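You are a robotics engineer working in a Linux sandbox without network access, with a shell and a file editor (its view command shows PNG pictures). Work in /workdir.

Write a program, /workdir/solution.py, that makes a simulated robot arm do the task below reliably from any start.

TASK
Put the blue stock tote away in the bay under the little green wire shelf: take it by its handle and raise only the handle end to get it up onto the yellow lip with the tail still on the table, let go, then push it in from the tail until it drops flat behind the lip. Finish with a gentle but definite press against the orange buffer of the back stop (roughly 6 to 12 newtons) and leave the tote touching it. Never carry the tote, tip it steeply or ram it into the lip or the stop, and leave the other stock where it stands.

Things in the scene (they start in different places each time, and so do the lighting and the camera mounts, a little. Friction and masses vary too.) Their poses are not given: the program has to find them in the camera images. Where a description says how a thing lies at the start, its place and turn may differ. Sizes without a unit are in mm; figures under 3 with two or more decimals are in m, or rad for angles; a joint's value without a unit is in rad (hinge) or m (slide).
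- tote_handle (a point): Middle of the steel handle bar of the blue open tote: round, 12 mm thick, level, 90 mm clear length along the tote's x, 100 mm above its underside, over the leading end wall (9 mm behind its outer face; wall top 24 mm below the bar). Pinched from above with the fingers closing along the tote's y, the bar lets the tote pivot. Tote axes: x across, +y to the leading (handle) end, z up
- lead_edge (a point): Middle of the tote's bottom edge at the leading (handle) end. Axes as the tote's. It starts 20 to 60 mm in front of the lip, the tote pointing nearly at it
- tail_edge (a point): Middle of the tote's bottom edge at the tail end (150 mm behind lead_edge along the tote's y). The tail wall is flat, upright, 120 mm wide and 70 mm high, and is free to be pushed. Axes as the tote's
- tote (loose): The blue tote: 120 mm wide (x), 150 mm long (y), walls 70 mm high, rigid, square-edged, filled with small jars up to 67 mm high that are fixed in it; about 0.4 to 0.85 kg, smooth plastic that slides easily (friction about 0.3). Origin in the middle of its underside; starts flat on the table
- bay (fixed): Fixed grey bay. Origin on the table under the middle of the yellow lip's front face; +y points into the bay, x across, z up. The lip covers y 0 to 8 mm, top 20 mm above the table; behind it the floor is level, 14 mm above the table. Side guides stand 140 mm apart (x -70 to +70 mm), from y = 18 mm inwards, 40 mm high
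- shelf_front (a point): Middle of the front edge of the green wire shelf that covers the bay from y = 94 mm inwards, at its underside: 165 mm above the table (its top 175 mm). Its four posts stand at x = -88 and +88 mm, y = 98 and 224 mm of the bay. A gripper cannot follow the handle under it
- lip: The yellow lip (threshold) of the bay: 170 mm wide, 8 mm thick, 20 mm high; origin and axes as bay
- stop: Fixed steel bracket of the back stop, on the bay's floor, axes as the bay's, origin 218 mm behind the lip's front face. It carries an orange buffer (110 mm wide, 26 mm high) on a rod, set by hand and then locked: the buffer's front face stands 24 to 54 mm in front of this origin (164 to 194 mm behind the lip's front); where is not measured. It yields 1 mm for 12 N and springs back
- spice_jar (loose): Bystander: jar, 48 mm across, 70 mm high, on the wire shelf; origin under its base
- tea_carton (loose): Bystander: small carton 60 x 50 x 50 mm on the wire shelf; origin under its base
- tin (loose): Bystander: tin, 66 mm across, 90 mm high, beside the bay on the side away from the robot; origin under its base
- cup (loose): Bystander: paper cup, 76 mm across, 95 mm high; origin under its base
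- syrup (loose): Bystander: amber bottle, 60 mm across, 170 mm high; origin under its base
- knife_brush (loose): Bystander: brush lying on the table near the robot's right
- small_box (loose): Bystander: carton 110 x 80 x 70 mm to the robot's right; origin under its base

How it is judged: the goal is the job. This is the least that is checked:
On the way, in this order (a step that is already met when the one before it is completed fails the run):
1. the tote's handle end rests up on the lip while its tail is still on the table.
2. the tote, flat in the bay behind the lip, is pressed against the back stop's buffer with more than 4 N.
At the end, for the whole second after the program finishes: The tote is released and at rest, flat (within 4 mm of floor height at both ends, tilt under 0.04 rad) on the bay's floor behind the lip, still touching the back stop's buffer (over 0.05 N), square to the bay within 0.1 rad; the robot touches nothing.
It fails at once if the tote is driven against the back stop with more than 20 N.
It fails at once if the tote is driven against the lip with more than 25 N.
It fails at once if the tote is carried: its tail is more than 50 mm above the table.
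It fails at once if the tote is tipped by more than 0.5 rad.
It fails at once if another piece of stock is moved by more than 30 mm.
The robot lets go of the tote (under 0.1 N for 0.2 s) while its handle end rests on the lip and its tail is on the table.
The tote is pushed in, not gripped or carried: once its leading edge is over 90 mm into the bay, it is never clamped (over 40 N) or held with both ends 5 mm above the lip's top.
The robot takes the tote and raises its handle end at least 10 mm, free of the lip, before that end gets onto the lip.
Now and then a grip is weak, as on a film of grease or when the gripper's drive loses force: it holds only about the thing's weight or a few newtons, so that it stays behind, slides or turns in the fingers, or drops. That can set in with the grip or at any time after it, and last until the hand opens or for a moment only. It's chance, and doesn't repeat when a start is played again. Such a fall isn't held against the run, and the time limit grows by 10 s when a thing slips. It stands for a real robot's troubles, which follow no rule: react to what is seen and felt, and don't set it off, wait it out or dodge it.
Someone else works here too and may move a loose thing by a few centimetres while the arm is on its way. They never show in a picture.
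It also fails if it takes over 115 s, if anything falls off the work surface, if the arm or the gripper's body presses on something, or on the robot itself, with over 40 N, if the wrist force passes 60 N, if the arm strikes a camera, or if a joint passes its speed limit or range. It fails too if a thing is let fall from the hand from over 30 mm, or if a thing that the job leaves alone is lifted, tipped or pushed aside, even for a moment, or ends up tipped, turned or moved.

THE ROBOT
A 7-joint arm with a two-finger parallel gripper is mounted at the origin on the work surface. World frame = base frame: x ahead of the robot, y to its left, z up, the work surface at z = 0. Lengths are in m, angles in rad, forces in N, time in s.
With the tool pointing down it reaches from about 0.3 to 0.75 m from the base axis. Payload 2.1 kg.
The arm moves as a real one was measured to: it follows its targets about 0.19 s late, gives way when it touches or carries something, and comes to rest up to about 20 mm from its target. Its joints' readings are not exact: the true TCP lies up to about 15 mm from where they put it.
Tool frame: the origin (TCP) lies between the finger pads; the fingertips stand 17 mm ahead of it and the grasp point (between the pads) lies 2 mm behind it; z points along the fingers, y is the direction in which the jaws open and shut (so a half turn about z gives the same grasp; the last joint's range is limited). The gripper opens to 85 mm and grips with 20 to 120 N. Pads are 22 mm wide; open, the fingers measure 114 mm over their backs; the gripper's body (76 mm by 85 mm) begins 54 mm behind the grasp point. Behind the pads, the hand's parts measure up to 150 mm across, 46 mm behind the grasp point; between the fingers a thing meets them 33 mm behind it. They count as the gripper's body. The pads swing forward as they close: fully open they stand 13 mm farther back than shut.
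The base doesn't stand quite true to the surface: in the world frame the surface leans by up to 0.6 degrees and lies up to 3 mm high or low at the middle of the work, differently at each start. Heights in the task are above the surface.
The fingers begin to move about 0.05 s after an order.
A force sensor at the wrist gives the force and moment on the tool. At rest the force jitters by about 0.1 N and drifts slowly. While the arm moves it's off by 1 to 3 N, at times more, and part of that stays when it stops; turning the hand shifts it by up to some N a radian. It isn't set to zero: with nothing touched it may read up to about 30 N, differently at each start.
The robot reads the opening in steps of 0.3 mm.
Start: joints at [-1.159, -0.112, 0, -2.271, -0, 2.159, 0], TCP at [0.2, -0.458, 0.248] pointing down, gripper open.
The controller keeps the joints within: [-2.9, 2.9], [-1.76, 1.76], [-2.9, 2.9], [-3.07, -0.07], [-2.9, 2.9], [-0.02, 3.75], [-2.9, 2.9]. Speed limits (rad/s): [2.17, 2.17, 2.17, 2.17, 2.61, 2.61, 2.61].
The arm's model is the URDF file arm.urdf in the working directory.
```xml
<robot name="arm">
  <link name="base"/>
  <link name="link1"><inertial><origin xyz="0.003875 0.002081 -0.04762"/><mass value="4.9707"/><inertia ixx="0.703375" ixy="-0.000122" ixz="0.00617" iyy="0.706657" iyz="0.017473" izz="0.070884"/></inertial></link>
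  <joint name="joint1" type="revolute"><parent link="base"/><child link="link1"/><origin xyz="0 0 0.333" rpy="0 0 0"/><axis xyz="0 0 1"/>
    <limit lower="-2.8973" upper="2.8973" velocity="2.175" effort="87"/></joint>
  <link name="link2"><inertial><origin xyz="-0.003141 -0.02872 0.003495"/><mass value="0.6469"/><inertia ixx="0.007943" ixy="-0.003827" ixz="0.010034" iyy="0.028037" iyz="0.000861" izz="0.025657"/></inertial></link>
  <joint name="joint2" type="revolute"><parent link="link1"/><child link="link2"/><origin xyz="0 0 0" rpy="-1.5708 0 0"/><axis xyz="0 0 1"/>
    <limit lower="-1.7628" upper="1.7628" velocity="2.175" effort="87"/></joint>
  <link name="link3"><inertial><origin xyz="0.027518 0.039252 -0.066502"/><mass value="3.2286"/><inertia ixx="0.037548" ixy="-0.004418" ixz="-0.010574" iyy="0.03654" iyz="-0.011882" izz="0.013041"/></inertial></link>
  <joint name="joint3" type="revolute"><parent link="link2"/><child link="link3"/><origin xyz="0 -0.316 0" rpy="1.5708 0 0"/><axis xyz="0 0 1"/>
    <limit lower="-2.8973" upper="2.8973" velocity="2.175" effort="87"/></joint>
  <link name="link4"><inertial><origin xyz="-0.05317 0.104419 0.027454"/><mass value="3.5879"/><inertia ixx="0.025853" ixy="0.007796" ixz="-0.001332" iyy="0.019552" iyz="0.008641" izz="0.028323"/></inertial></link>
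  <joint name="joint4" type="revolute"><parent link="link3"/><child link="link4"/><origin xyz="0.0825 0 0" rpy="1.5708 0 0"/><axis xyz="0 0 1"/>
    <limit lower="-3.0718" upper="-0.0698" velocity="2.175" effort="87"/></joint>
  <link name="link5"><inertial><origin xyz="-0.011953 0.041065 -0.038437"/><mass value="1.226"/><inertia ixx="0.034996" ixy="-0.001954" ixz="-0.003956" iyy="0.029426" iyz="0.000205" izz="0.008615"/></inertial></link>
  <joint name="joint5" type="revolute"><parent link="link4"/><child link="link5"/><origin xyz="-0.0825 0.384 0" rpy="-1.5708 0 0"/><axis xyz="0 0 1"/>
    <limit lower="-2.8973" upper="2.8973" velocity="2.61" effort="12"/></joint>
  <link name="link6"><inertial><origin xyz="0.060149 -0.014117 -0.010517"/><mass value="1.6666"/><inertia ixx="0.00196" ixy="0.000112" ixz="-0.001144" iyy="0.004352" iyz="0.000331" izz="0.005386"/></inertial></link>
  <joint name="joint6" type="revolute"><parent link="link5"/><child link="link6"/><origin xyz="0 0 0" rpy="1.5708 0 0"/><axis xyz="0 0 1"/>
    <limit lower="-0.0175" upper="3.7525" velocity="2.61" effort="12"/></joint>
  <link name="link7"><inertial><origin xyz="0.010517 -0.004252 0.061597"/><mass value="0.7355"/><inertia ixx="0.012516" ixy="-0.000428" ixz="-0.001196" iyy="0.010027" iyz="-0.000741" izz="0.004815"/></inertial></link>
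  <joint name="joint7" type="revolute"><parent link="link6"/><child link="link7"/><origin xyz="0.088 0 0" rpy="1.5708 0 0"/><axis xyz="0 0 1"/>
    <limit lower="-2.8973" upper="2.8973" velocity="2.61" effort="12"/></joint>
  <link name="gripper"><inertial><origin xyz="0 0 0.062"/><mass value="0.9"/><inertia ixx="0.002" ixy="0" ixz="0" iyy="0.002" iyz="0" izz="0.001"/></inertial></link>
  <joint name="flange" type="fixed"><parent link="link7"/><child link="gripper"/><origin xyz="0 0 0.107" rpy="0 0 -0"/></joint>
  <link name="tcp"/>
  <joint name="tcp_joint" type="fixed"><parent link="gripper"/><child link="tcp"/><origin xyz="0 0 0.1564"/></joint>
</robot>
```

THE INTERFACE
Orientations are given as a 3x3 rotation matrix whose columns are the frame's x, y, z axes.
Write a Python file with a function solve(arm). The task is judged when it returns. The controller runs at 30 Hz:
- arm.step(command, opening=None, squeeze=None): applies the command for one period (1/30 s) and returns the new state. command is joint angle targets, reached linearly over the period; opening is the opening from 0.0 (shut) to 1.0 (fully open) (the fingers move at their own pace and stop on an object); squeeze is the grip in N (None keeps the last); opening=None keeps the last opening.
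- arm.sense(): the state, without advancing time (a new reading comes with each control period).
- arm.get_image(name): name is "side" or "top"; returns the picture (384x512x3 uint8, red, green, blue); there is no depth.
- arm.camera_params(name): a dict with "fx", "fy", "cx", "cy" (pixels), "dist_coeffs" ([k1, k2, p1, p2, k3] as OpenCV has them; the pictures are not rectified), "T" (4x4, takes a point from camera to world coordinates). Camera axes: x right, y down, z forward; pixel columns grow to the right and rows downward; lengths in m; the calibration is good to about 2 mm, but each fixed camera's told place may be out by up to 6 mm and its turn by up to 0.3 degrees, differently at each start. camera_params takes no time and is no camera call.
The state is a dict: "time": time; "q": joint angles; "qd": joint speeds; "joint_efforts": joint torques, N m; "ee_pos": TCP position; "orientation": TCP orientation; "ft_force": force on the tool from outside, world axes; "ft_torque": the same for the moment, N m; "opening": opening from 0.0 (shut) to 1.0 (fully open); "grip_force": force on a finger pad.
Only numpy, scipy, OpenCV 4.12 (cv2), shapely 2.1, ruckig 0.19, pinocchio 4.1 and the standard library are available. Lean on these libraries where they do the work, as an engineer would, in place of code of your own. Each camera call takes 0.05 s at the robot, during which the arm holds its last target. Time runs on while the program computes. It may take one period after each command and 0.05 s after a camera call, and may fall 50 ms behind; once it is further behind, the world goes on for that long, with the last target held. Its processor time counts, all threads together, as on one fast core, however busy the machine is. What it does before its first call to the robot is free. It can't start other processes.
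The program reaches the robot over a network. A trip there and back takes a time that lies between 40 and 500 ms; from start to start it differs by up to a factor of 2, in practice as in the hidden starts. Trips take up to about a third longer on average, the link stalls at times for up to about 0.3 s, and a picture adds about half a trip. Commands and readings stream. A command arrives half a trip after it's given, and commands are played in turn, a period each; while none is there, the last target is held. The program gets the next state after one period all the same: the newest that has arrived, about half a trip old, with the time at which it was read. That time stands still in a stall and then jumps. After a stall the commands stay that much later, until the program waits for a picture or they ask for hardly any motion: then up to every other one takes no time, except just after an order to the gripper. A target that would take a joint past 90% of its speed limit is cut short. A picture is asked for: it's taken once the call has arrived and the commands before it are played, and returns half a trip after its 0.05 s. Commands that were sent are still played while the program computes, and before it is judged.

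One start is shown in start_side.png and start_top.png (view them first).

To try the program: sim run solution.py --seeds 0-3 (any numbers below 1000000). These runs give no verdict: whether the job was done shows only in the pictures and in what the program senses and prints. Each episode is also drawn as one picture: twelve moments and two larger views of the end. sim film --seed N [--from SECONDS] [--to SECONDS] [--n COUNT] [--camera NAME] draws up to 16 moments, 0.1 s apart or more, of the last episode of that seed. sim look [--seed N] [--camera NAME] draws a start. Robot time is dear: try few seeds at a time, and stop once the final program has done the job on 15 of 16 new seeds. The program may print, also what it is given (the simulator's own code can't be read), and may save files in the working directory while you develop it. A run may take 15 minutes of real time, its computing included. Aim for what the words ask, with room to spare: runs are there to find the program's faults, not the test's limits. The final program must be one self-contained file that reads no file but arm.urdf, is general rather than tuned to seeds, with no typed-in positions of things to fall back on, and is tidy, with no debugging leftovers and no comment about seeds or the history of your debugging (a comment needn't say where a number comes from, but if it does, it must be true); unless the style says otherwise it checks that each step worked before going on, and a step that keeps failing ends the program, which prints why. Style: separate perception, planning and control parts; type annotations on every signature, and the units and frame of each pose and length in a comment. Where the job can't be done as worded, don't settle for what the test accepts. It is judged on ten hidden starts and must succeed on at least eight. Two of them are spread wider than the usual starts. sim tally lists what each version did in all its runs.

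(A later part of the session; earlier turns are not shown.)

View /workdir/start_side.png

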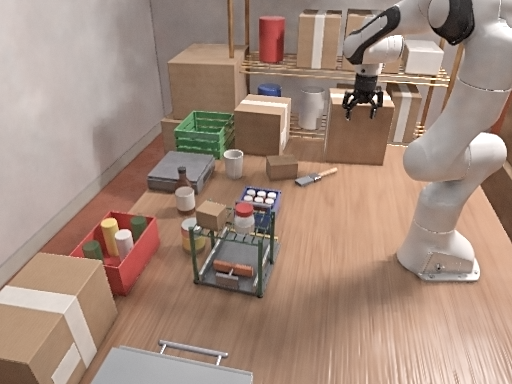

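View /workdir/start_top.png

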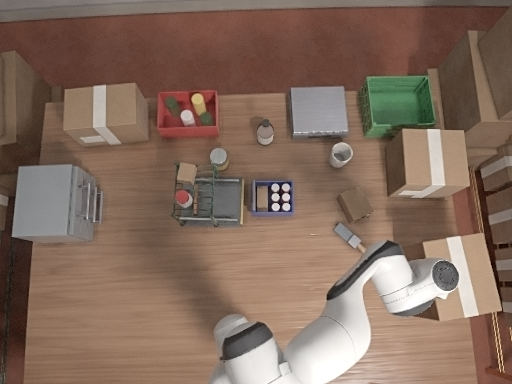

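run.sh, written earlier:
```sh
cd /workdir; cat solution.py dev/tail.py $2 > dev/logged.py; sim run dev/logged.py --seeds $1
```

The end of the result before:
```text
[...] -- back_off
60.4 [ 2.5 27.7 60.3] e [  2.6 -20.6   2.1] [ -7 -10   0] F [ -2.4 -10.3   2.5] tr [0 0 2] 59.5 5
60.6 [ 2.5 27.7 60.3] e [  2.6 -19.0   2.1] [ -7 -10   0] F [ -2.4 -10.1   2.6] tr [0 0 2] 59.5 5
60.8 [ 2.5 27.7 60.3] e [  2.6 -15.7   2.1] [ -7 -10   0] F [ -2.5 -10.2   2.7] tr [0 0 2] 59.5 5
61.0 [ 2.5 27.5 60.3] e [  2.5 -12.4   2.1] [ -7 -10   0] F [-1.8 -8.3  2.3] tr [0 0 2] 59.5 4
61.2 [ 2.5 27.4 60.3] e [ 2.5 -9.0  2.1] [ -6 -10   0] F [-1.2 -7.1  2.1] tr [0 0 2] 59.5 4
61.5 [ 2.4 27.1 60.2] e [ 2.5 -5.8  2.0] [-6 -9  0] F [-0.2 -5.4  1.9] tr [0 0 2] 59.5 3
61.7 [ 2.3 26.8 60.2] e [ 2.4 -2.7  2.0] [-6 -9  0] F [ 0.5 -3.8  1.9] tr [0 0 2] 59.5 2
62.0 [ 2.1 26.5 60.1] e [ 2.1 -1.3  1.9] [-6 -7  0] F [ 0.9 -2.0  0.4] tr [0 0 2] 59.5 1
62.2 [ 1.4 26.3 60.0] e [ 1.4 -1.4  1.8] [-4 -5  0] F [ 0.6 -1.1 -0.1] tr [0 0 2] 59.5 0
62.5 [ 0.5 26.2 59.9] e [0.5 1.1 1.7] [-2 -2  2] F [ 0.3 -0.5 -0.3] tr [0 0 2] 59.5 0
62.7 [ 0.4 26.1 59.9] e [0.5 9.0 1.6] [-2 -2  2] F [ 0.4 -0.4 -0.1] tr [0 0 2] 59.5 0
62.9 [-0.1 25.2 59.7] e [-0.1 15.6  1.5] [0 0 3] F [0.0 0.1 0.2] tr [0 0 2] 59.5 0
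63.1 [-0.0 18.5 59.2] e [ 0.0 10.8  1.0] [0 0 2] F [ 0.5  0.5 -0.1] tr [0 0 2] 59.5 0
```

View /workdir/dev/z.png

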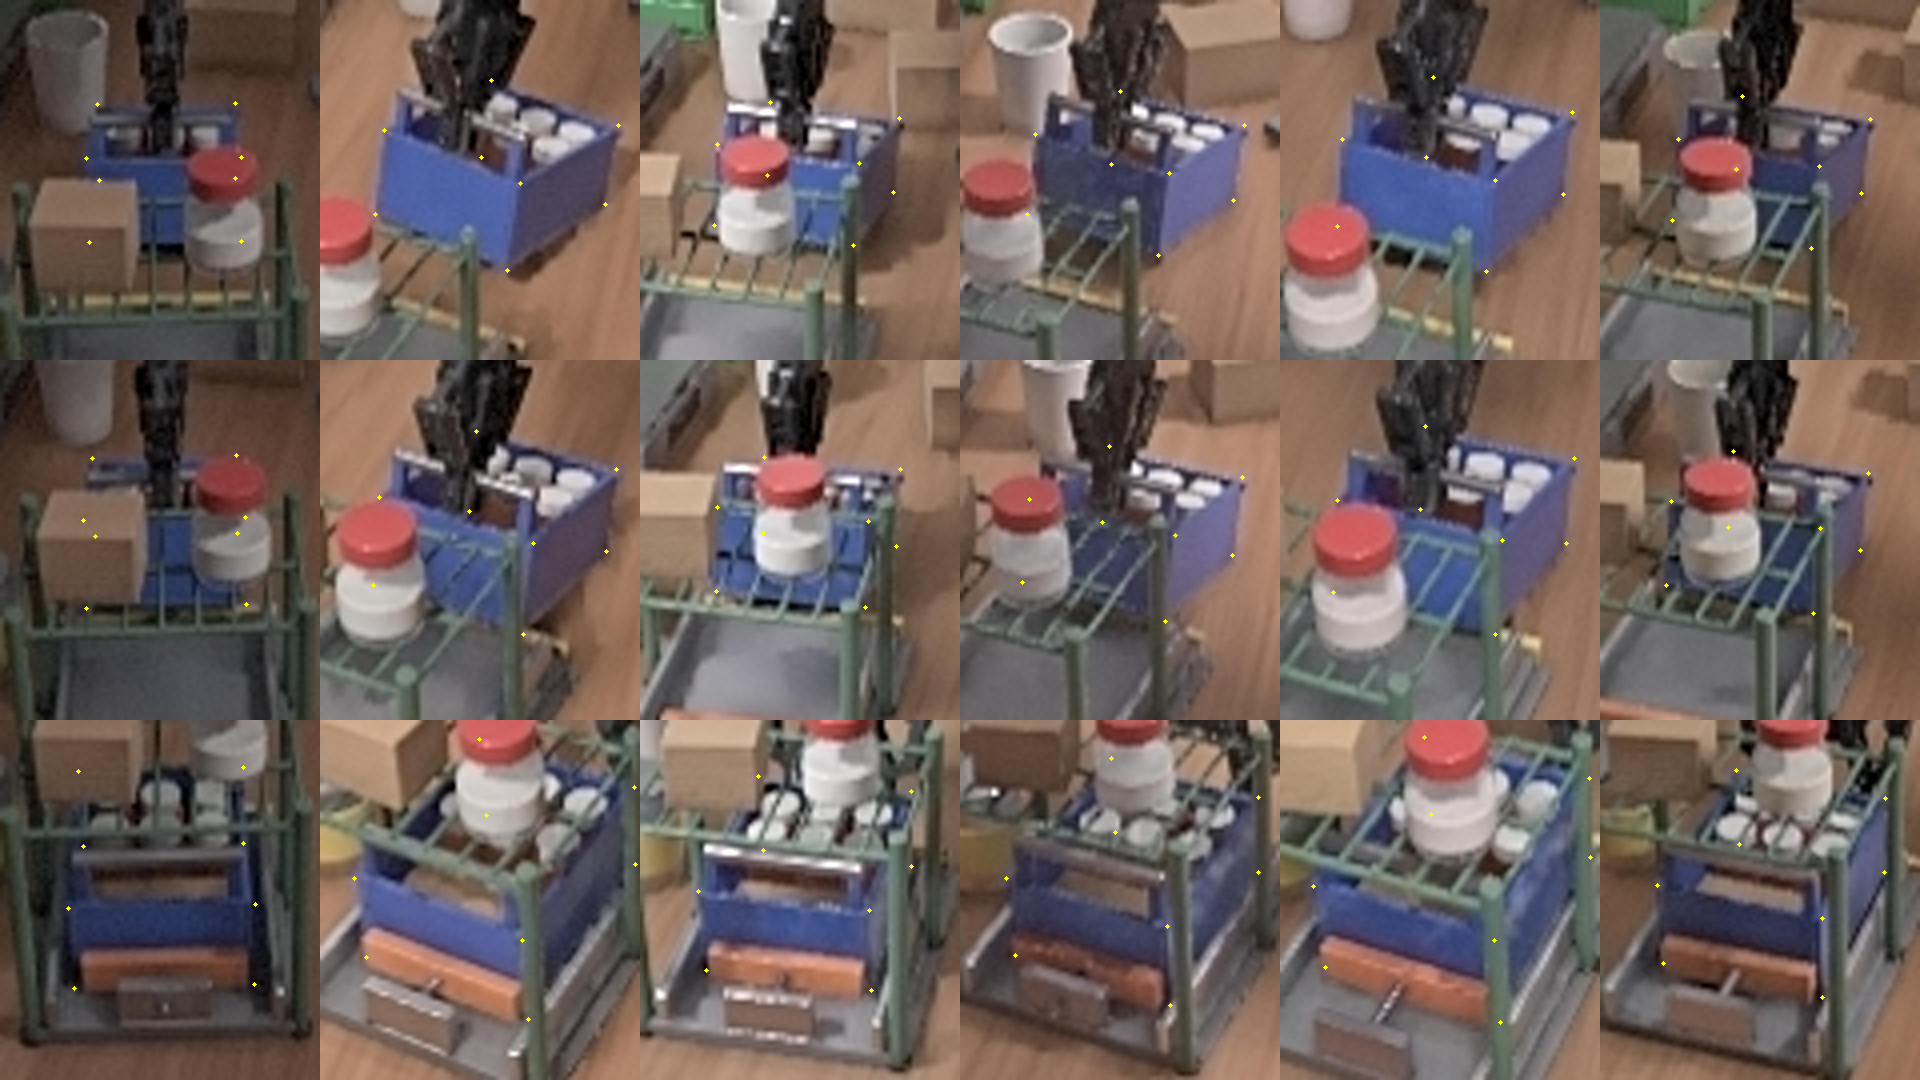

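```bash
cd /workdir; python3 - <<'E'
from dev.ed import Ed
e=Ed()
e.rep('''    def holding_bar(self) -> bool:
        return 0.008 < self.control.jaw_gap < 0.018
''','''    def bar_in_jaws(self) -> bool:
        return abs(self.control.jaw_gap - BAR_THICKNESS) < 0.004

    def grip_is_firm(self) -> bool:
        return self.bar_in_jaws() and self.control.state["grip_force"] > 0.7 * SQUEEZE
''')
e.rep('''        if not self.holding_bar():
            control.set_jaws(0.6, 0.4)
            raise StepFailed("the fingers missed the handle")''','''        if not self.grip_is_firm():
            control.set_jaws(0.55, 0.4)
            raise StepFailed("the fingers have no firm hold of the handle")''')
e.rep("not self.holding_bar() or np.linalg","not self.grip_is_firm() or np.linalg")
e.rep("not self.holding_bar() or control","not self.bar_in_jaws() or control")
e.save()
E
cat > dev/buf.py <<'E'
_ph=Job.press_home; _bo=Job.back_off
def _avg(j,n): return np.mean([j.arm.get_image("side") for _ in range(n)],0)
def ph(j,f):
    _L['buf']=[_avg(j,4)]; _ph(j,f)
    for k in range(5): _L['buf'].append(_avg(j,4)); j.control.hold(.5)
def bo(j): _L['buf'].append(_avg(j,4)); _bo(j)
Job.press_home=ph; Job.back_off=bo
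E
rm dev/r*.pkl; bash dev/run.sh 7-9 dev/buf.py | grep -v drawn; cat > dev/bufa.py <<'E'
import sys,pickle,glob; sys.path.insert(0,'.')
from solution import *
np.set_printoptions(precision=2,suppress=True); T=[]
for fn in glob.glob('dev/r*.pkl'):
  L=pickle.load(open(fn,'rb')); side=Camera(L['cp']['side']); side.shift=L['shift']; t=Pose(L['chk'][-1][1]); B=[b.mean(-1) for b in L['buf']]
  for name,P in dict(buffer=[(x,.161,z) for x in np.r_[-.052:-.034:.002,.034:.052:.002] for z in np.arange(-.006,.02,.002)],tote=[(x,.145,z) for x in np.arange(-.06,.06,.002) for z in np.arange(.06,.108,.002)]).items():
    P=np.array(P); ref=sample(B[1],side.project(transform(t,P))); out=[]
    for b in B:
      ds=np.arange(-.002,.001,.00002); out.append(1e3*max(ds,key=lambda d:np.corrcoef(sample(B[1],side.project(transform(t,P-[0,d/2,0]))),sample(b,side.project(transform(t,P+[0,d/2,0]))))[0,1]))
    print(fn,name,np.array(out))
  c=side.project(transform(t,np.array([0,.15,.04]))).astype(int)-[40,40]
  T.append(np.hstack([cv2.resize(x[c[1]:c[1]+80,c[0]:c[0]+80],(320,320),interpolation=0) for x in [B[1]]+[128+10*(a-b*a.mean()/b.mean()) for a,b in((B[0],B[1]),(B[2],B[1]),(B[2],B[0]),(B[6],B[2]))]]))
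cv2.imwrite('dev/z.png',np.vstack(T).clip(0,255).astype(np.uint8))
E
python3 dev/bufa.py
```

View /workdir/dev/z.png

```text
seed 7: ran (76.23 s, 0.78 s of it while the program computed)
  peaks (forces smoothed over 0.04 s; joint_speed as a share of its limit): {'wrist_N': 11.46, 'joint_speed': 0.45}
  printed:
       lids [-1.2 -0.4] 0.88
    0.0 survey: lead [-11.8 -25.8   0. ] yaw 0.075 off [0. 0. 0.] bay [466.6  52.7] -0.13
    6.1 sight_hand: lead [-11.8 -25.8   0. ] yaw 0.075 off [-4.3  0.8  2.2] bay [466.6  52.7] -0.13
       lids [-0.   0.1] 0.8
    15.6 centre_on_bar: lead [-11.8 -25.8   0. ] yaw 0.075 off [-4.3  0.8  2.2] bay [466.6  52.7] -0.13
    33.6 look_again: lead [ 2.8 28.  24.7] yaw -0.029 off [-4.3  0.8  2.2] bay [466.6  52.7] -0.13
    Tote stowed, its tail 27 mm into the bay; pressed with about 8.7 N.
    dev/r46017.pkl
seed 8: ran (72.54 s, 0.86 s of it while the program computed)
  peaks (forces smoothed over 0.04 s; joint_speed as a share of its limit): {'wrist_N': 9.81, 'joint_speed': 0.49}
  printed:
       lids [ 1.3 -1.3] 0.94
    0.0 survey: lead [ 12. -44.   0.] yaw -0.029 off [0. 0. 0.] bay [581.4 203.1] 0.14
    6.2 sight_hand: lead [ 12. -44.   0.] yaw -0.029 off [-2.9 -2.4  0.6] bay [581.4 203.1] 0.14
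       lids [ 0.1 -0.1] 0.75
    15.9 centre_on_bar: lead [ 12. -44.   0.] yaw -0.029 off [-3.1 -1.   0.6] bay [581.4 203.1] 0.14
    33.3 look_again: lead [ 1.9 26.  24.3] yaw -0.028 off [-3.1 -1.   0.6] bay [581.4 203.1] 0.14
    Tote stowed, its tail 28 mm into the bay; pressed with about 8.8 N.
    dev/r1685.pkl
seed 9: ran (79.25 s, 0.79 s of it while the program computed)
  peaks (forces smoothed over 0.04 s; joint_speed as a share of its limit): {'wrist_N': 10.47, 'joint_speed': 0.48}
  printed:
       lids [0.4 2.3] 0.74
    0.0 survey: lead [ -0.7 -23.4   0. ] yaw 0.098 off [0. 0. 0.] bay [488.  -14.8] 0.14
    5.7 sight_hand: lead [ -0.7 -23.4   0. ] yaw 0.098 off [ 3.1  5.  -2.5] bay [488.  -14.8] 0.14
       lids [0. 0.] 0.71
    15.2 centre_on_bar: lead [ -0.7 -23.4   0. ] yaw 0.098 off [ 3.1  5.  -2.5] bay [488.  -14.8] 0.14
    33.8 look_again: lead [ 2.3 30.1 25.1] yaw -0.022 off [ 3.1  5.  -2.5] bay [488.  -14.8] 0.14
    Tote stowed, its tail 36 mm into the bay; pressed with about 8.7 N.
    dev/r45034.pkl
3 run
dev/r1685.pkl buffer [-0.94  0.   -0.62 -0.54 -0.54 -0.56 -0.62]
dev/r1685.pkl tote [ 0.98  0.   -0.24 -0.22 -0.24 -0.22 -0.22]
dev/r45034.pkl buffer [-0.4   0.   -0.32 -0.36 -0.32 -0.32 -0.34]
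dev/r45034.pkl tote [ 0.98  0.   -0.82 -0.82 -0.82 -0.82 -0.82]
dev/r46017.pkl buffer [-0.52  0.   -0.3  -0.32 -0.28 -0.32 -0.32]
dev/r46017.pkl tote [ 0.98  0.   -0.52 -0.52 -0.54 -0.52 -0.52]
```

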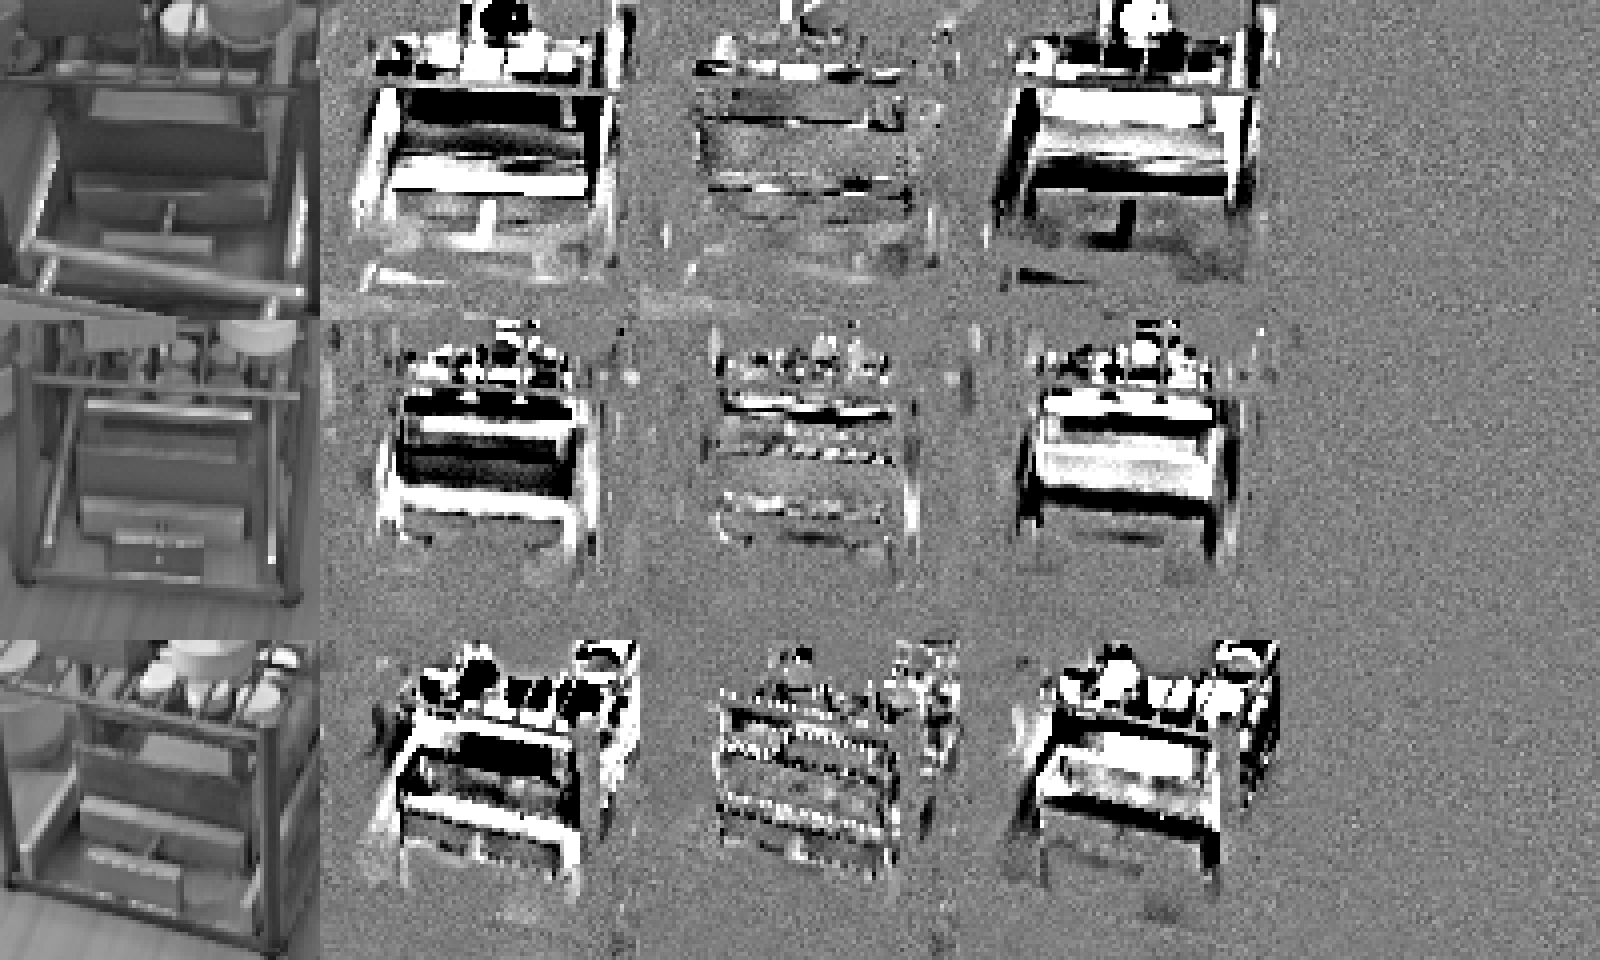

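```bash
cd /workdir; python3 - <<'E'
from dev.ed import Ed
e=Ed()
e.cut("def best_shift","def whiteness",'''def best_shift(score: Callable[[Array], float], reach: tuple[int, int], step: int) -> tuple[Array, float]:
    """The image shift within reach with the highest score, searched in steps (all px), and that score."""
    shifts = np.array(list(product(*(range(-limit, limit + 1, step) for limit in reach))), float)
    return polish(score, max(shifts, key=score), [step / 2] * 2)


''')
e.rep("best_shift(fit, 14.0, 2.0)","best_shift(fit, (14, 14), 2)"); e.rep("best_shift(fit, 14.0, 1.0)","best_shift(fit, (14, 14), 1)")
e.cut("def lids_shift","def pitch_on_lip",'''def lids_fit(image: Array, camera: Camera, tote: Pose) -> Callable[[Array], float]:
    """Likeness of the lids as a function of their shift (px) from where tote (tail frame in the scene) has them.

    Warm colours do not count: among the lids they belong to stock on the shelf that hides them.
    """
    channel, pattern = whiteness(image), lids_pattern()
    pixels = camera.project(transform(tote, pattern.points + LIDS_MIDDLE - UP * LID_THICKNESS / 2))
    balanced = white_balanced(image)
    warmth = (balanced[..., 0] - balanced[..., 2]) / (balanced.mean(axis=-1) + 25)
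    in_view = expit((0.15 - warmth) / 0.03) + 1e-3

    def fit(shift: Array) -> float:
        seen, weights = (sample(layer, pixels + shift).ravel() for layer in (channel, in_view))
        covariance = np.cov(seen, pattern.values.ravel(), aweights=weights)
        return float(covariance[0, 1] / np.sqrt(covariance[0, 0] * covariance[1, 1] + 1e-9))

    return fit


''')
e.cut("def lid_pixels","def lids_fit")
e.cut("def blueness","def blue_mask",'''def white_balanced(image: Array) -> Array:
    """The picture with the tint of its whitest things taken out."""
    white = whiteness(image)
    tint = np.median(image[white >= np.percentile(white, 96)], axis=0)
    return image * tint.mean() / tint


def blueness(image: Array) -> Array:
    balanced = white_balanced(image)
    return (balanced[..., 2] - balanced[..., :2].max(axis=-1)) / (balanced.mean(axis=-1) + 25)


''')
e.cut("    scores = [likeness(","    return flat if scores","    scores = [lids_fit(side_image, side, tote)(np.zeros(2)) for tote in (flat, leaning)]\n")
e.rep("lids_shift(side_image, self.side, self.tote)","best_shift(lids_fit(side_image, self.side, self.tote), (6, 3), 1)")
e.rep("lids_shift(image, self.side, self.tote)","best_shift(lids_fit(image, self.side, self.tote), (16, 8), 2)")
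e.save()
E
cat > dev/t3.py <<'E'
import sys,pickle,time; sys.path.insert(0,'.')
from solution import *
np.set_printoptions(precision=1,suppress=True,linewidth=200); rng=np.random.default_rng(0); T=[];E=[]
for i in range(12):
    d=pickle.load(open(f"dev/c{i}.pkl","rb")); top,side=Camera(d['top_p']),Camera(d['side_p']); si=d['side'].astype(np.float32); im=d['top'].astype(np.float32)
    t=tote_under(find_lids(im,top),top); b=find_bay(im,top,t); s0,c0=best_shift(lids_fit(si,side,t),(6,3),1)
    u=side.project(transform(b,np.array([-.04,.19,.235]))).astype(int); w=si[u[1]-15:u[1]+15,u[0]-18:u[0]+18]; red=np.argwhere(w[...,0]>1.9*w[...,1]).mean(0)[::-1]+u-[18,15]
    m=np.zeros(si.shape[:2],np.uint8); r=red.astype(int); cv2.ellipse(m,tuple(r),(9,7),0,0,360,1,-1); cv2.rectangle(m,tuple(r+[-9,2]),tuple(r+[9,28]),1,-1)
    cv2.rectangle(m,tuple(r+[-42,5]),tuple(r+[-20,28]),1,-1); lc=side.project(transform(t,LIDS_MIDDLE)); out=[]
    for k in range(8):
        sh=(lc+[rng.uniform(-15,25),rng.uniform(-5,6)]-red).astype(int); j=np.where(np.roll(m,sh[::-1],(0,1))[...,None]>0,np.roll(si,sh[::-1],(0,1)),si)
        side.shift=np.zeros(2); s,c=best_shift(lids_fit(j,side,t),(6,3),1); side.shift=s; s2,c2=best_shift(lids_fit(j,side,t),(16,8),2); out.append((np.linalg.norm(s-s0),c,np.linalg.norm(s2)))
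    print(i,s0,round(c0,2),*np.array(out).T)
E
python3 dev/t3.py
```

```text
0 [1.9 0.6] 0.82 [0.3 0.1 0.1 0.1 0.1 0.  0.1 0.1] [0.6 0.7 0.8 0.8 0.8 0.7 0.7 0.7] [9.9 0.  0.  0.  0.  0.  0.  0. ]
1 [-0.5 -1.9] 0.85 [0.  0.1 0.1 0.  0.  0.  0.  0. ] [0.8 0.9 0.8 0.8 0.8 0.8 0.8 0.9] [0. 0. 0. 0. 0. 0. 0. 0.]
2 [-0.  -0.6] 0.78 [0.1 0.4 0.  0.1 0.4 0.4 0.1 0.1] [0.8 0.6 0.9 0.8 0.6 0.6 0.9 0.8] [0. 0. 0. 0. 0. 0. 0. 0.]
3 [-0.5  1.1] 0.83 [0.  0.1 0.1 0.2 0.1 0.2 0.2 0. ] [0.8 0.8 0.7 0.7 0.8 0.7 0.6 0.8] [0. 0. 0. 0. 0. 0. 9. 0.]
4 [-2.1  0.1] 0.89 [0.2 0.1 0.2 0.1 0.1 0.1 0.1 0. ] [0.9 0.9 0.7 0.9 0.9 0.8 0.9 0.9] [0. 0. 0. 0. 0. 0. 0. 0.]
5 [-0.6 -0. ] 0.84 [0.  0.1 0.1 0.  0.1 0.  0.  0. ] [0.8 0.8 0.8 0.8 0.9 0.8 0.8 0.8] [0. 0. 0. 0. 0. 0. 0. 0.]
6 [-0.3 -0.9] 0.88 [0.  0.  0.4 0.1 0.  0.  0.  0.2] [0.9 0.9 0.5 0.9 0.9 0.9 0.9 0.5] [ 0.   0.  10.3  0.   0.   0.   0.   9.9]
7 [ 1.3 -1.3] 0.94 [0.3 0.  0.1 0.1 0.1 0.  0.1 0.2] [0.7 0.9 0.8 0.8 0.9 0.9 0.9 0.8] [8.2 0.  8.2 0.  0.  0.  0.  0. ]
8 [-1.2 -0.4] 0.88 [0.1 0.  0.  0.1 0.  0.1 0.1 0. ] [0.9 0.9 0.9 0.9 0.9 0.9 0.9 0.8] [0. 0. 0. 0. 0. 0. 0. 0.]
9 [0.4 2.3] 0.77 [0.1 0.1 0.2 0.2 0.2 0.2 0.2 0.2] [0.8 0.8 0.8 0.7 0.7 0.8 0.7 0.6] [ 0.   0.   0.   0.   0.   0.  10.5 10.6]
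10 [-0.6  1. ] 0.85 [0.1 0.1 0.1 0.2 0.  0.1 0.3 0. ] [0.8 0.9 0.8 0.9 0.8 0.9 0.7 0.8] [0. 0. 0. 0. 0. 0. 0. 0.]
11 [-4.7 -0.9] 0.94 [0.  0.  0.1 0.1 0.  0.1 0.1 0.1] [0.9 0.9 0.9 0.9 0.9 0.9 0.9 0.9] [0. 0. 0. 0. 0. 0. 0. 0.]
```

```bash
cd /workdir; python3 - <<'E'
from dev.ed import Ed
e=Ed()
e.cut('''        image = self.picture("side")
        shift, _ =''',"        control.hold(0.1)\n        bumped","        self.check_unmoved(lids_in_view=True)\n")
e.rep('''        if not tote_is_at(self.picture("side"), self.side, self.tote, 1.0):
            raise StepFailed("the tote has been moved")
''',"        self.check_unmoved(lids_in_view=False)\n")
e.rep("    def take_handle(",'''    def check_unmoved(self, lids_in_view: bool) -> None:
        """See that the tote is still in place; from the side, as the arm hides it from above."""
        if self.place_confirmed:
            return
        image, shift = self.picture("side"), np.zeros(2)  # px
        if lids_in_view:
            shift, _ = best_shift(lids_fit(image, self.side, self.tote), (16, 8), 2)
        if np.linalg.norm(shift) > 1.2 or not tote_is_at(image, self.side, self.tote, 1.0):
            raise StepFailed("the tote seems to have been moved")

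    def take_handle(''')
e.rep("        self.tote = self.persist(look)\n","""        expected, self.tote = self.tote, self.persist(look)
        self.place_confirmed = bool(np.linalg.norm(self.tote.translation - expected.translation) < 0.001)
""")
e.rep('''Camera(arm.camera_params("side"))
''','''Camera(arm.camera_params("side"))
        self.place_confirmed = False  # a second look from above found the tote just where it was expected
''')
e.save()
e=Ed('dev/tail.py')
e.cut("_ls=lids_shift","_ti=")
e.rep('''    if not r: print''','''    sides=(-.06,.06); parts=[box_corners(sides,(0,.15),(0,.07)),box_corners(sides,(.132,.15),(0,.106))]
    d=cv2.distanceTransform((silhouette(c,t,parts,im.shape)<.5).astype(np.uint8),cv2.DIST_L2,3)[blue_mask(im)]; print(f"<{(d==0).sum()},{((d>sl)&(d<20)).sum()}>",end="")
    if not r: print''')
e.save()
E
cat > dev/inj.py <<'E'
_sh=Job.sight_hand; _gf=Job.grip_is_firm; _S=dict(n=0)
def sh(j,e):
    _sh(j,e); k=int(j.top.pose.translation[0]*1e6); _S['y']=[-.044,-.038,-.033][k%3]; print('inject',_S['y'])
    j.tote=j.tote*make_pose([.03*np.cos(k),.03*np.sin(k),0])
def gf(j):
    p=j.bay.actInv(j.control.tool.translation)
    if not _S['n'] and p[2]>.12 and p[1]>_S['y'] and j.bay.actInv(j.control.target.translation)[1]>-.04: _S['n']=1; return False
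    return _gf(j)
Job.sight_hand=sh; Job.grip_is_firm=gf
E
rm dev/r*.pkl; bash dev/run.sh 10-13 dev/inj.py | grep -v drawn
```

```text
seed 10: ran (118.4 s, 1.08 s of it while the program computed)
  peaks (forces smoothed over 0.04 s; joint_speed as a share of its limit): {'wrist_N': 11.14, 'joint_speed': 0.47}
  printed:
    0.0 survey: lead [ -7.7 -53.7   0. ] yaw 0.083 off [0. 0. 0.] bay [539.1 -44.5] -0.18
    4.7 sight_hand: lead [ -7.7 -53.7   0. ] yaw 0.083 off [-2.7  2.1 -0.1] bay [539.1 -44.5] -0.18
    inject -0.033
    9.2 look_again: lead [ -7.9 -53.7  -0. ] yaw 0.083 off [-2.7  2.1 -0.1] bay [539.1 -44.5] -0.18
    Trying again: the tote seems to have been moved.
    <463,0><411,0>20.6 centre_on_bar: lead [ -7.9 -53.7  -0. ] yaw 0.083 off [-2.5  4.4 -0.1] bay [539.1 -44.5] -0.18
    <790,0><602,0>39.8 look_again: lead [ 0.7 -9.3 -0. ] yaw -0.026 off [-2.5  4.4 -0.1] bay [539.1 -44.5] -0.18
    Trying again: the handle slipped, or the tote caught on something.
    <414,0><370,0>50.5 centre_on_bar: lead [ 0.7 -9.3 -0. ] yaw -0.026 off [-2.5  4.4 -0.1] bay [539.1 -44.5] -0.18
    58.4 look_again: lead [ -0.5 -23.3   0. ] yaw -0.041 off [-2.5  4.4 -0.1] bay [539.1 -44.5] -0.18
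    Trying again: the handle slipped, or the tote caught on something.
    <485,0><416,0>69.0 centre_on_bar: lead [ -0.5 -23.3   0. ] yaw -0.041 off [-2.5  4.4 -0.1] bay [539.1 -44.5] -0.18
    <718,0><620,0><454,0>88.7 look_again: lead [ 1.4 24.1 23.9] yaw -0.027 off [-2.5  4.4 -0.1] bay [539.1 -44.5] -0.18
    <683,0>Tote stowed, its tail 43 mm into the bay; pressed with about 8.6 N.
    dev/r44181.pkl
seed 11: ran (94.91 s, 0.94 s of it while the program computed)
  peaks (forces smoothed over 0.04 s; joint_speed as a share of its limit): {'wrist_N': 11.37, 'joint_speed': 0.47}
  printed:
    0.0 survey: lead [ -3.4 -22.9  -0. ] yaw -0.083 off [0. 0. 0.] bay [493.2 166.6] -0.24
    5.8 sight_hand: lead [ -3.4 -22.9  -0. ] yaw -0.083 off [-9.6 -0.4  5.7] bay [493.2 166.6] -0.24
    inject -0.044
    10.5 look_again: lead [ -3.8 -22.8   0. ] yaw -0.082 off [-9.6 -0.4  5.7] bay [493.2 166.6] -0.24
    Trying again: the tote seems to have been moved.
    <1096,0><752,0>20.4 centre_on_bar: lead [ -3.8 -22.8   0. ] yaw -0.082 off [-9.6 -0.4  5.7] bay [493.2 166.6] -0.24
    <1428,0><1427,0>39.8 look_again: lead [ 1.1 -8.  -0. ] yaw -0.021 off [-9.6 -0.4  5.7] bay [493.2 166.6] -0.24
    Trying again: the handle slipped, or the tote caught on something.
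    <1085,0><734,0>50.0 centre_on_bar: lead [ 1.1 -8.  -0. ] yaw -0.021 off [-9.6 -0.4  5.7] bay [493.2 166.6] -0.24
    <1420,0><1408,0><1346,0>68.0 look_again: lead [ 1.3 28.6 24.8] yaw -0.029 off [-9.6 -0.4  5.7] bay [493.2 166.6] -0.24
    <1139,0>Tote stowed, its tail 22 mm into the bay; pressed with about 8.7 N.
    dev/r4072.pkl
seed 12: ran (93.89 s, 0.92 s of it while the program computed)
  peaks (forces smoothed over 0.04 s; joint_speed as a share of its limit): {'wrist_N': 10.44, 'joint_speed': 0.48}
  printed:
    0.0 survey: lead [  1.6 -51.1   0. ] yaw -0.093 off [0. 0. 0.] bay [479.7  39.3] -0.16
    5.0 sight_hand: lead [  1.6 -51.1   0. ] yaw -0.093 off [-1.9  4.9 -2.2] bay [479.7  39.3] -0.16
    inject -0.033
    9.5 look_again: lead [  1.5 -51.   -0. ] yaw -0.093 off [-1.9  4.9 -2.2] bay [479.7  39.3] -0.16
    Trying again: the tote seems to have been moved.
    <548,0><461,0>19.6 centre_on_bar: lead [  1.5 -51.   -0. ] yaw -0.093 off [-1.7  5.7 -2.2] bay [479.7  39.3] -0.16
    <772,1><574,0>38.3 look_again: lead [ 0.3 -8.8 -0. ] yaw -0.030 off [-1.7  5.7 -2.2] bay [479.7  39.3] -0.16
    Trying again: the handle slipped, or the tote caught on something.
    <298,0><245,0>48.1 centre_on_bar: lead [ 0.3 -8.8 -0. ] yaw -0.030 off [-1.7  5.7 -2.2] bay [479.7  39.3] -0.16
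    <597,0><582,0><388,0>65.5 look_again: lead [ 3.9 25.6 24.2] yaw -0.036 off [-1.7  5.7 -2.2] bay [479.7  39.3] -0.16
    <731,6>Tote stowed, its tail 38 mm into the bay; pressed with about 8.7 N.
    dev/r70448.pkl
seed 13: ran (94.72 s, 0.93 s of it while the program computed)
  peaks (forces smoothed over 0.04 s; joint_speed as a share of its limit): {'wrist_N': 12.24, 'joint_speed': 0.5}
  printed:
    0.0 survey: lead [ -5.8 -22.3   0. ] yaw -0.113 off [0. 0. 0.] bay [534.2   5.5] -0.13
    5.4 sight_hand: lead [ -5.8 -22.3   0. ] yaw -0.113 off [0.8 5.2 3.9] bay [534.2   5.5] -0.13
    inject -0.038
    10.1 look_again: lead [ -5.9 -22.3   0. ] yaw -0.113 off [0.8 5.2 3.9] bay [534.2   5.5] -0.13
    Trying again: the tote seems to have been moved.
    <749,0><586,0>19.8 centre_on_bar: lead [ -5.9 -22.3   0. ] yaw -0.113 off [0.8 5.2 3.9] bay [534.2   5.5] -0.13
    <1026,0><738,0>38.5 look_again: lead [ 0.5 -6.8  0. ] yaw -0.021 off [0.8 5.2 3.9] bay [534.2   5.5] -0.13
    Trying again: the handle slipped, or the tote caught on something.
    <469,1><373,0>48.6 centre_on_bar: lead [ 0.5 -6.8  0. ] yaw -0.021 off [0.9 6.1 3.9] bay [534.2   5.5] -0.13
    <744,0><729,0><515,2>67.7 look_again: lead [ 2.8 25.8 24.2] yaw -0.030 off [0.9 6.1 3.9] bay [534.2   5.5] -0.13
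    <856,0>Tote stowed, its tail 21 mm into the bay; pressed with about 8.8 N.
    dev/r2866.pkl
4 run
```

```bash
cd /workdir; python3 dev/show.py dev/r44181.pkl 6 51.5 56; awk 'length>118{print FILENAME": "FNR}' solution.py; sed -n '/^# The job, step/,$p' solution.py; python3 - <<'E'
import ast,re
s=open('solution.py').read(); t=ast.parse(s)
for n in ast.walk(t):
    if isinstance(n,ast.FunctionDef) and (n.returns is None or any(a.annotation is None and a.arg!='self' for a in n.args.args)): print("unannotated",n.name)
names=[n.name for n in ast.walk(t) if isinstance(n,(ast.FunctionDef,ast.alias))]+re.findall(r'\b[A-Z][A-Z_]{3,}\b',s)
print({n for n in names if len(re.findall(r'\b'+n+r'\b',s))<2})
E
```

```text
-- swing_onto_lip
51.6 [  0.9 -17.9  98.3] e [0.5 0.5 0.2] [-1 -1  1] F [ 0.3 -0.3  0.2] tr [-1 -1  0] 10.9 24
51.8 [  0.9 -17.9  98.3] e [ 0.5  1.6 -1.1] [-13  -1   1] F [ 0.3 -0.3  0.3] tr [-1 -1  0] 10.9 24
52.0 [  0.9 -17.9  98.3] e [ 0.6  4.2 -4.0] [-40   0   1] F [ 0.3 -0.2  0.2] tr [-2 -1  0] 10.9 24
52.2 [  0.9 -17.9  98.3] e [ 0.7  7.0 -7.1] [-64   0   2] F [0.6 0.1 0.5] tr [-2 -1  0] 10.9 24
52.4 [  0.9 -18.1  98.4] e [  0.7   9.5 -10.2] [-67   2   2] F [ 0.8  0.6 -0.8] tr [-2 -2  0] 10.9 24
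52.6 [  0.4 -20.9  98.9] e [  0.3   9.6 -12.9] [-67   5   0] F [ 0.4  1.1 -1.7] tr [-2 -2  0] 10.9 24
52.8 [ -0.1 -24.6 101.2] e [ -0.1   8.7 -13.8] [-68   8   0] F [ 0.4  1.0 -2.2] tr [-2 -2  1] 10.9 23
53.0 [ -0.4 -27.7 104.8] e [ -0.4   8.4 -13.4] [-72   8  -1] F [ 0.3  0.7 -2.2] tr [-2 -2  1] 10.9 21
53.2 [ -0.7 -29.8 107.9] e [-0.5  4.0 -6.5] [-58   7  -1] F [-0.2  1.3 -1.8] tr [-2 -1  2] 10.9 24
53.4 [ -1.2 -33.1 111.9] e [-0.7 -4.9  6.4] [-30   5  -1] F [-0.4  0.7 -2.4] tr [-1 -1  2] 10.9 24
-- set_down
53.6 [ -0.9 -34.9 113.4] e [-0.4 -6.7  7.9] [-20   2  -4] F [-1.3 -1.2  1.4] tr [-1 -1  2] 10.7 24
53.8 [ -0.1 -34.2 112.2] e [ 0.4 -4.4  4.7] [-21  -4  -5] F [-0.4 -2.2  2.4] tr [-1 -1  2] 10.7 25
54.0 [  0.3 -33.2 111.4] e [ 0.9  1.6 -1.8] [-23  -8  -6] F [-0.4 -2.6  2.2] tr [-1 -1  3] 10.7 25
54.2 [  0.3 -33.1 111.3] e [ 0.9  1.6 -1.9] [-25  -8  -4] F [ 0.6 -1.2  1.5] tr [-1 -1  3] 10.7 25
54.4 [ -0.8 -33.4 111.6] e [-0.1  1.3 -1.7] [-23  -3   1] F [ 0.2  0.3 -1.6] tr [-1 -1  3] 10.7 25
54.6 [ -1.0 -35.0 112.9] e [-0.3 -0.3 -0.3] [-22   0   4] F [ 0.1 -0.5  0.6] tr [-1 -1  3] 20.8 0
54.8 [ -0.9 -36.4 113.8] e [-0.2 -1.7  0.6] [-21   1   7] F [ 0.0 -0.1  0.2] tr [-1  0  3] 32.0 0
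55.0 [ -1.2 -37.0 113.8] e [-0.5 -2.3  0.6] [-20   2   8] F [ 0.1 -0.2  0.3] tr [-1  0  3] 41.0 0
55.2 [ -1.4 -37.7 113.8] e [-0.7 -3.0  0.5] [-20   2   9] F [ 0.1 -0.6  0.2] tr [-1  0  3] 46.9 0
-- look_again
55.4 [ -1.5 -38.2 113.7] e [-0.8 -3.5  0.4] [-20   3   9] F [ 0.1 -0.4  0.1] tr [-1  1  3] 46.9 0
55.6 [ -1.4 -38.2 113.8] e [-0.8 -3.5 -5.0] [-18   2   9] F [ 0.0 -0.5  0.1] tr [-1  2  2] 46.9 0
55.8 [ -1.3 -37.8 113.9] e [ -0.6  -3.0 -23.4] [-14   2   6] F [-0.1 -0.4 -0.1] tr [-1  2  2] 46.9 0
# The job, step by step
# ----------------------------------------------------------------------------------------------

TRAVEL_SPEED = 0.25  # m/s
SQUEEZE = 30.0  # N
PRESS_FORCE = 9.0  # N on the buffer
ATTEMPTS = 4


class Job:
    """Runs the steps and checks each of them."""

    bay: Pose  # bay frame in the scene
    tote: Pose  # tail frame in the scene, as last known

    def __init__(self, arm: Any) -> None:
        self.control = Controller(arm)
        self.arm = arm
        self.top, self.side = Camera(arm.camera_params("top")), Camera(arm.camera_params("side"))
        self.place_confirmed = False  # a second look from above found the tote just where it was expected

    def picture(self, name: str) -> Array:
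        return self.arm.get_image(name).astype(np.float32)

    def run(self) -> None:
        side_empty = self.persist(self.survey)
        self.sight_hand(side_empty)
        self.persist(self.put_on_lip)
        free_force = self.persist(self.reach_tail)
        self.persist(partial(self.push_over_lip, free_force))
        self.press_home(free_force)

    @staticmethod
    def persist(step: Callable[[], Any]) -> Any:
        """The step's result; it is tried up to ATTEMPTS times."""
        for _ in range(ATTEMPTS - 1):
            try:
                return step()
            except StepFailed as failure:
                print(f"Trying again: {failure}.")
        return step()

    def survey(self) -> Array:
        """Find the tote and the bay, and line the side camera up on the tote. Returns its picture."""
        top_image, side_image = self.picture("top"), self.picture("side")
        self.tote = tote_under(find_lids(top_image, self.top), self.top)
        self.bay = find_bay(top_image, self.top, self.tote)
        shift, score = best_shift(lids_fit(side_image, self.side, self.tote), (6, 3), 1)
        again = tote_under(find_lids(self.picture("top"), self.top), self.top)
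        if score < 0.35 or np.linalg.norm(again.translation - self.tote.translation) > 0.003:
            raise StepFailed("the pictures do not agree on where the tote is")
        self.side.shift = shift
        return side_image

    def sight_hand(self, side_empty: Array) -> None:
        """Show the hand to the cameras to learn where it really is. side_empty: side picture without it."""
        control = self.control
        control.move([showing_pose(self.tote)], TRAVEL_SPEED)

        def position_error() -> Array:
            control.hold(0.6)
            top_image, side_image = self.picture("top"), self.picture("side")
            control.hold(PERIOD)
            return hand_position_error(top_image, self.top, side_image, side_empty, self.side, control.tool)

        control.correct_position(self.persist(position_error))

    def look_again(self) -> None:
        """Take the empty hand out of the cameras' way and find the tote afresh."""
        control = self.control
        control.move([above(control.target)], 0.12)
        lookout = lookout_pose(self.tote, self.bay)
        stations = (shifted(lookout, -0.05 * k * self.bay.rotation[:, 1]) for k in range(ATTEMPTS))

        def look() -> Pose:
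            control.move([next(stations)], TRAVEL_SPEED)
            return find_tote(self.picture("top"), self.top, self.picture("side"), self.side, self.bay)

        expected, self.tote = self.tote, self.persist(look)
        self.place_confirmed = bool(np.linalg.norm(self.tote.translation - expected.translation) < 0.001)

    def put_on_lip(self) -> None:
        """Take the handle, set that end on the lip, let go and see how the tote lies."""
        reason = "the tote does not lie squarely on the lip"
        try:
            free_force = self.take_handle()
            self.swing_onto_lip(free_force)
        except StepFailed as failure:
            reason = str(failure)
        self.look_again()
        if not ready_to_push(self.tote, self.bay):
            raise StepFailed(reason)

    def bar_in_jaws(self) -> bool:
        return abs(self.control.jaw_gap - BAR_THICKNESS) < 0.004

    def grip_is_firm(self) -> bool:
        return self.bar_in_jaws() and self.control.state["grip_force"] > 0.7 * SQUEEZE

    def check_unmoved(self, lids_in_view: bool) -> None:
        """See that the tote is still in place; from the side, as the arm hides it from above."""
        if self.place_confirmed:
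            return
        image, shift = self.picture("side"), np.zeros(2)  # px
        if lids_in_view:
            shift, _ = best_shift(lids_fit(image, self.side, self.tote), (16, 8), 2)
        if np.linalg.norm(shift) > 1.2 or not tote_is_at(image, self.side, self.tote, 1.0):
            raise StepFailed("the tote seems to have been moved")

    def take_handle(self) -> Array:
        """Pinch the handle. Returns the force reading (N, base axes) of the empty hand."""
        control, grasp = self.control, grasp_pose(self.tote)
        control.step(control.target, opening=0.8)
        control.move([above(control.target)], TRAVEL_SPEED)
        control.move([above(grasp)], TRAVEL_SPEED)
        control.settle(0.004)
        self.check_unmoved(lids_in_view=True)
        control.hold(0.1)
        bumped = control.force_guard(control.force(), 5.0)
        if control.move([grasp], 0.045, bumped) or control.settle(0.0015, bumped):
            raise StepFailed("the fingers met something on the way to the handle")
        free = control.force(6)
        self.check_unmoved(lids_in_view=False)
        self.centre_on_bar()
        control.set_jaws(0.0, 0.4, SQUEEZE)
        if not self.grip_is_firm():
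            control.set_jaws(0.55, 0.4)
            raise StepFailed("the fingers have no firm hold of the handle")
        return free

    def centre_on_bar(self) -> None:
        """Close slowly until one pad feels the bar, then bring the middle of the jaws over it."""
        control, forward = self.control, self.tote.rotation[:, 1]
        control.hold(0.3)
        free, gap = control.force(6), control.jaw_gap
        while abs(load := forward @ (control.force(2) - free)) < 0.7:
            if gap < BAR_THICKNESS / 2:
                return
            gap -= 0.025 * PERIOD if control.stale_periods < 3 else 0.0
            control.step(control.target, opening=gap / JAW_SPAN, squeeze=SQUEEZE)
        felt = transform(control.tool, GRASP_POINT) + np.sign(load) * forward * (control.jaw_gap - BAR_THICKNESS) / 2
        control.correct_position(forward * (forward @ (transform(self.tote, HANDLE) - felt)))
        control.move([grasp_pose(self.tote)], 0.03)
        control.hold(0.2)

    def swing_onto_lip(self, free: Array) -> None:
        """Raise the handle end, draw it over the lip and set it down. free: empty-hand force reading (N)."""
        control = self.control
        raised, lined_up, over, resting = tote_course(self.tote, self.bay)

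        def trouble() -> bool:
            load = control.force() - free
            return not self.grip_is_firm() or np.linalg.norm(load[:2]) > 7.0 or abs(load[2]) > 12.0

        for tote, speed in ((raised, 0.03), (lined_up, 0.03), (over, 0.018)):
            stopped = control.move([grasp_pose(tote, EXTRA_HAND_PITCH)], speed, trouble) \
                or control.settle(0.0025, trouble)
            if stopped or not tote_is_at(self.picture("side"), self.side, tote, 2.5):
                self.set_down(make_pose(self.tote.translation, yaw_of(self.tote)), free)
                raise StepFailed("the handle slipped, or the tote caught on something")
            self.tote = tote
        self.set_down(resting, free)

    def set_down(self, tote: Pose, free: Array) -> None:
        """Lower the handle towards tote (tail frame in the scene) until it is borne, and let go."""
        control, goal = self.control, grasp_pose(tote, EXTRA_HAND_PITCH)

        def unloaded() -> bool:
            return not self.bar_in_jaws() or control.force()[2] - free[2] > 1.5

        if not control.move([shifted(goal, 0.005 * UP)], 0.02, unloaded):
            control.move([shifted(goal, -0.02 * UP)], 0.01, unloaded, UP)
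        control.set_jaws(0.55, 0.7, yielding=UP)

    def push_point(self) -> Array:
        """Where the fingertips are (m, bay frame)."""
        return transform(self.bay.inverse() * self.control.tool, PUSH_POINT)

    def back_off(self) -> None:
        """Ease the load off the tail wall and take the fingers clear of it."""
        control, inward = self.control, self.bay.rotation[:, 1]
        lead = inward @ (control.target.translation - control.tool.translation)  # m
        control.move([shifted(control.target, -lead * inward)], 0.015, yielding=inward)
        control.move([shifted(control.target, -0.02 * inward)], 0.04, yielding=inward)

    def reach_tail(self) -> Array:
        """Bring the fingertips down behind the tail. Returns the force reading (N, base axes) of the free hand."""
        control, start = self.control, push_path(self.tote, self.bay)[0]
        control.step(control.target, opening=PUSH_OPENING)
        control.hold(0.1)
        bumped = control.force_guard(control.force(), 6.0)
        approach = shifted(start, 0.05 * UP - 0.015 * self.bay.rotation[:, 1])
        if control.move([approach], 0.12, bumped) or control.move([start], 0.04, bumped) \
                or control.settle(guard=bumped):
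            self.look_again()
            raise StepFailed("the fingers met something on the way to the tail")
        control.hold(0.3)
        return control.force(6)

    def push_over_lip(self, free: Array) -> None:
        """Push until the tail is up at the lip. free: free-hand force reading (N, base axes)."""
        control, inward = self.control, self.bay.rotation[:, 1]
        ahead = [pose for pose in push_path(self.tote, self.bay)
                 if inward @ (pose.translation - control.target.translation) > 0.001]
        if control.move(ahead, 0.018, control.force_guard(free, 11.0), inward):
            self.back_off()
            control.hold(0.6)
            raise StepFailed("the tote jammed on its way into the bay")

    def press_home(self, free: Array) -> None:
        """Creep on until the buffer bears PRESS_FORCE, check and let go. free: free-hand force reading (N)."""
        control, inward = self.control, self.bay.rotation[:, 1]
        sliding = np.clip(inward @ (free - control.force(10)), 1.0, 3.0)  # N that the floor's friction takes
        press = 0.0
        for _ in range(round(25 / PERIOD)):
            press = inward @ (free - control.force()) - sliding
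            if press > PRESS_FORCE - 0.7:
                break
            speed = min(0.007, 0.001 * (PRESS_FORCE + 1.0 - press)) if control.stale_periods < 3 else 0.0
            control.trimming = press < 1.5
            sink = 0.0 if control.trimming else 0.15  # a slight downward slant keeps the tail on the floor
            control.step(shifted(control.target, (inward - sink * UP) * speed * PERIOD), inward)
        control.hold(0.7, yielding=inward)
        press = inward @ (free - control.force(6)) - sliding
        tail_y = self.push_point()[1]
        stowed = self.bay * make_pose([0.0, tail_y, FLOOR_HEIGHT])
        image = self.picture("side")
        seen = any(tote_is_at(image, self.side, stowed * make_pose([x, 0, 0]), 2.5) for x in (0.0, -0.007, 0.007))
        self.back_off()
        if not seen or not BUFFER_Y_RANGE[0] - 0.008 < tail_y + TOTE_LENGTH < BUFFER_Y_RANGE[1] + 0.012:
            raise StepFailed("the tote does not seem to stand at the buffer")
        if not 6.0 <= press <= 12.0:
            raise StepFailed(f"the press on the buffer came out at {press:.1f} N")
        print(f"Tote stowed, its tail {1000 * tail_y:.0f} mm into the bay; pressed with about {press:.1f} N.")


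def solve(arm: Any) -> None:
    cv2.setNumThreads(1)
    try:
        Job(arm).run()
    except StepFailed as failure:
        print(f"Giving up: {failure}.")
{'annotations', 'MORPH_CLOSE', 'LOCAL_WORLD_ALIGNED', 'numpy', 'CC_STAT_AREA', 'INTER_AREA', 'pinocchio', 'INTER_LINEAR'}
```

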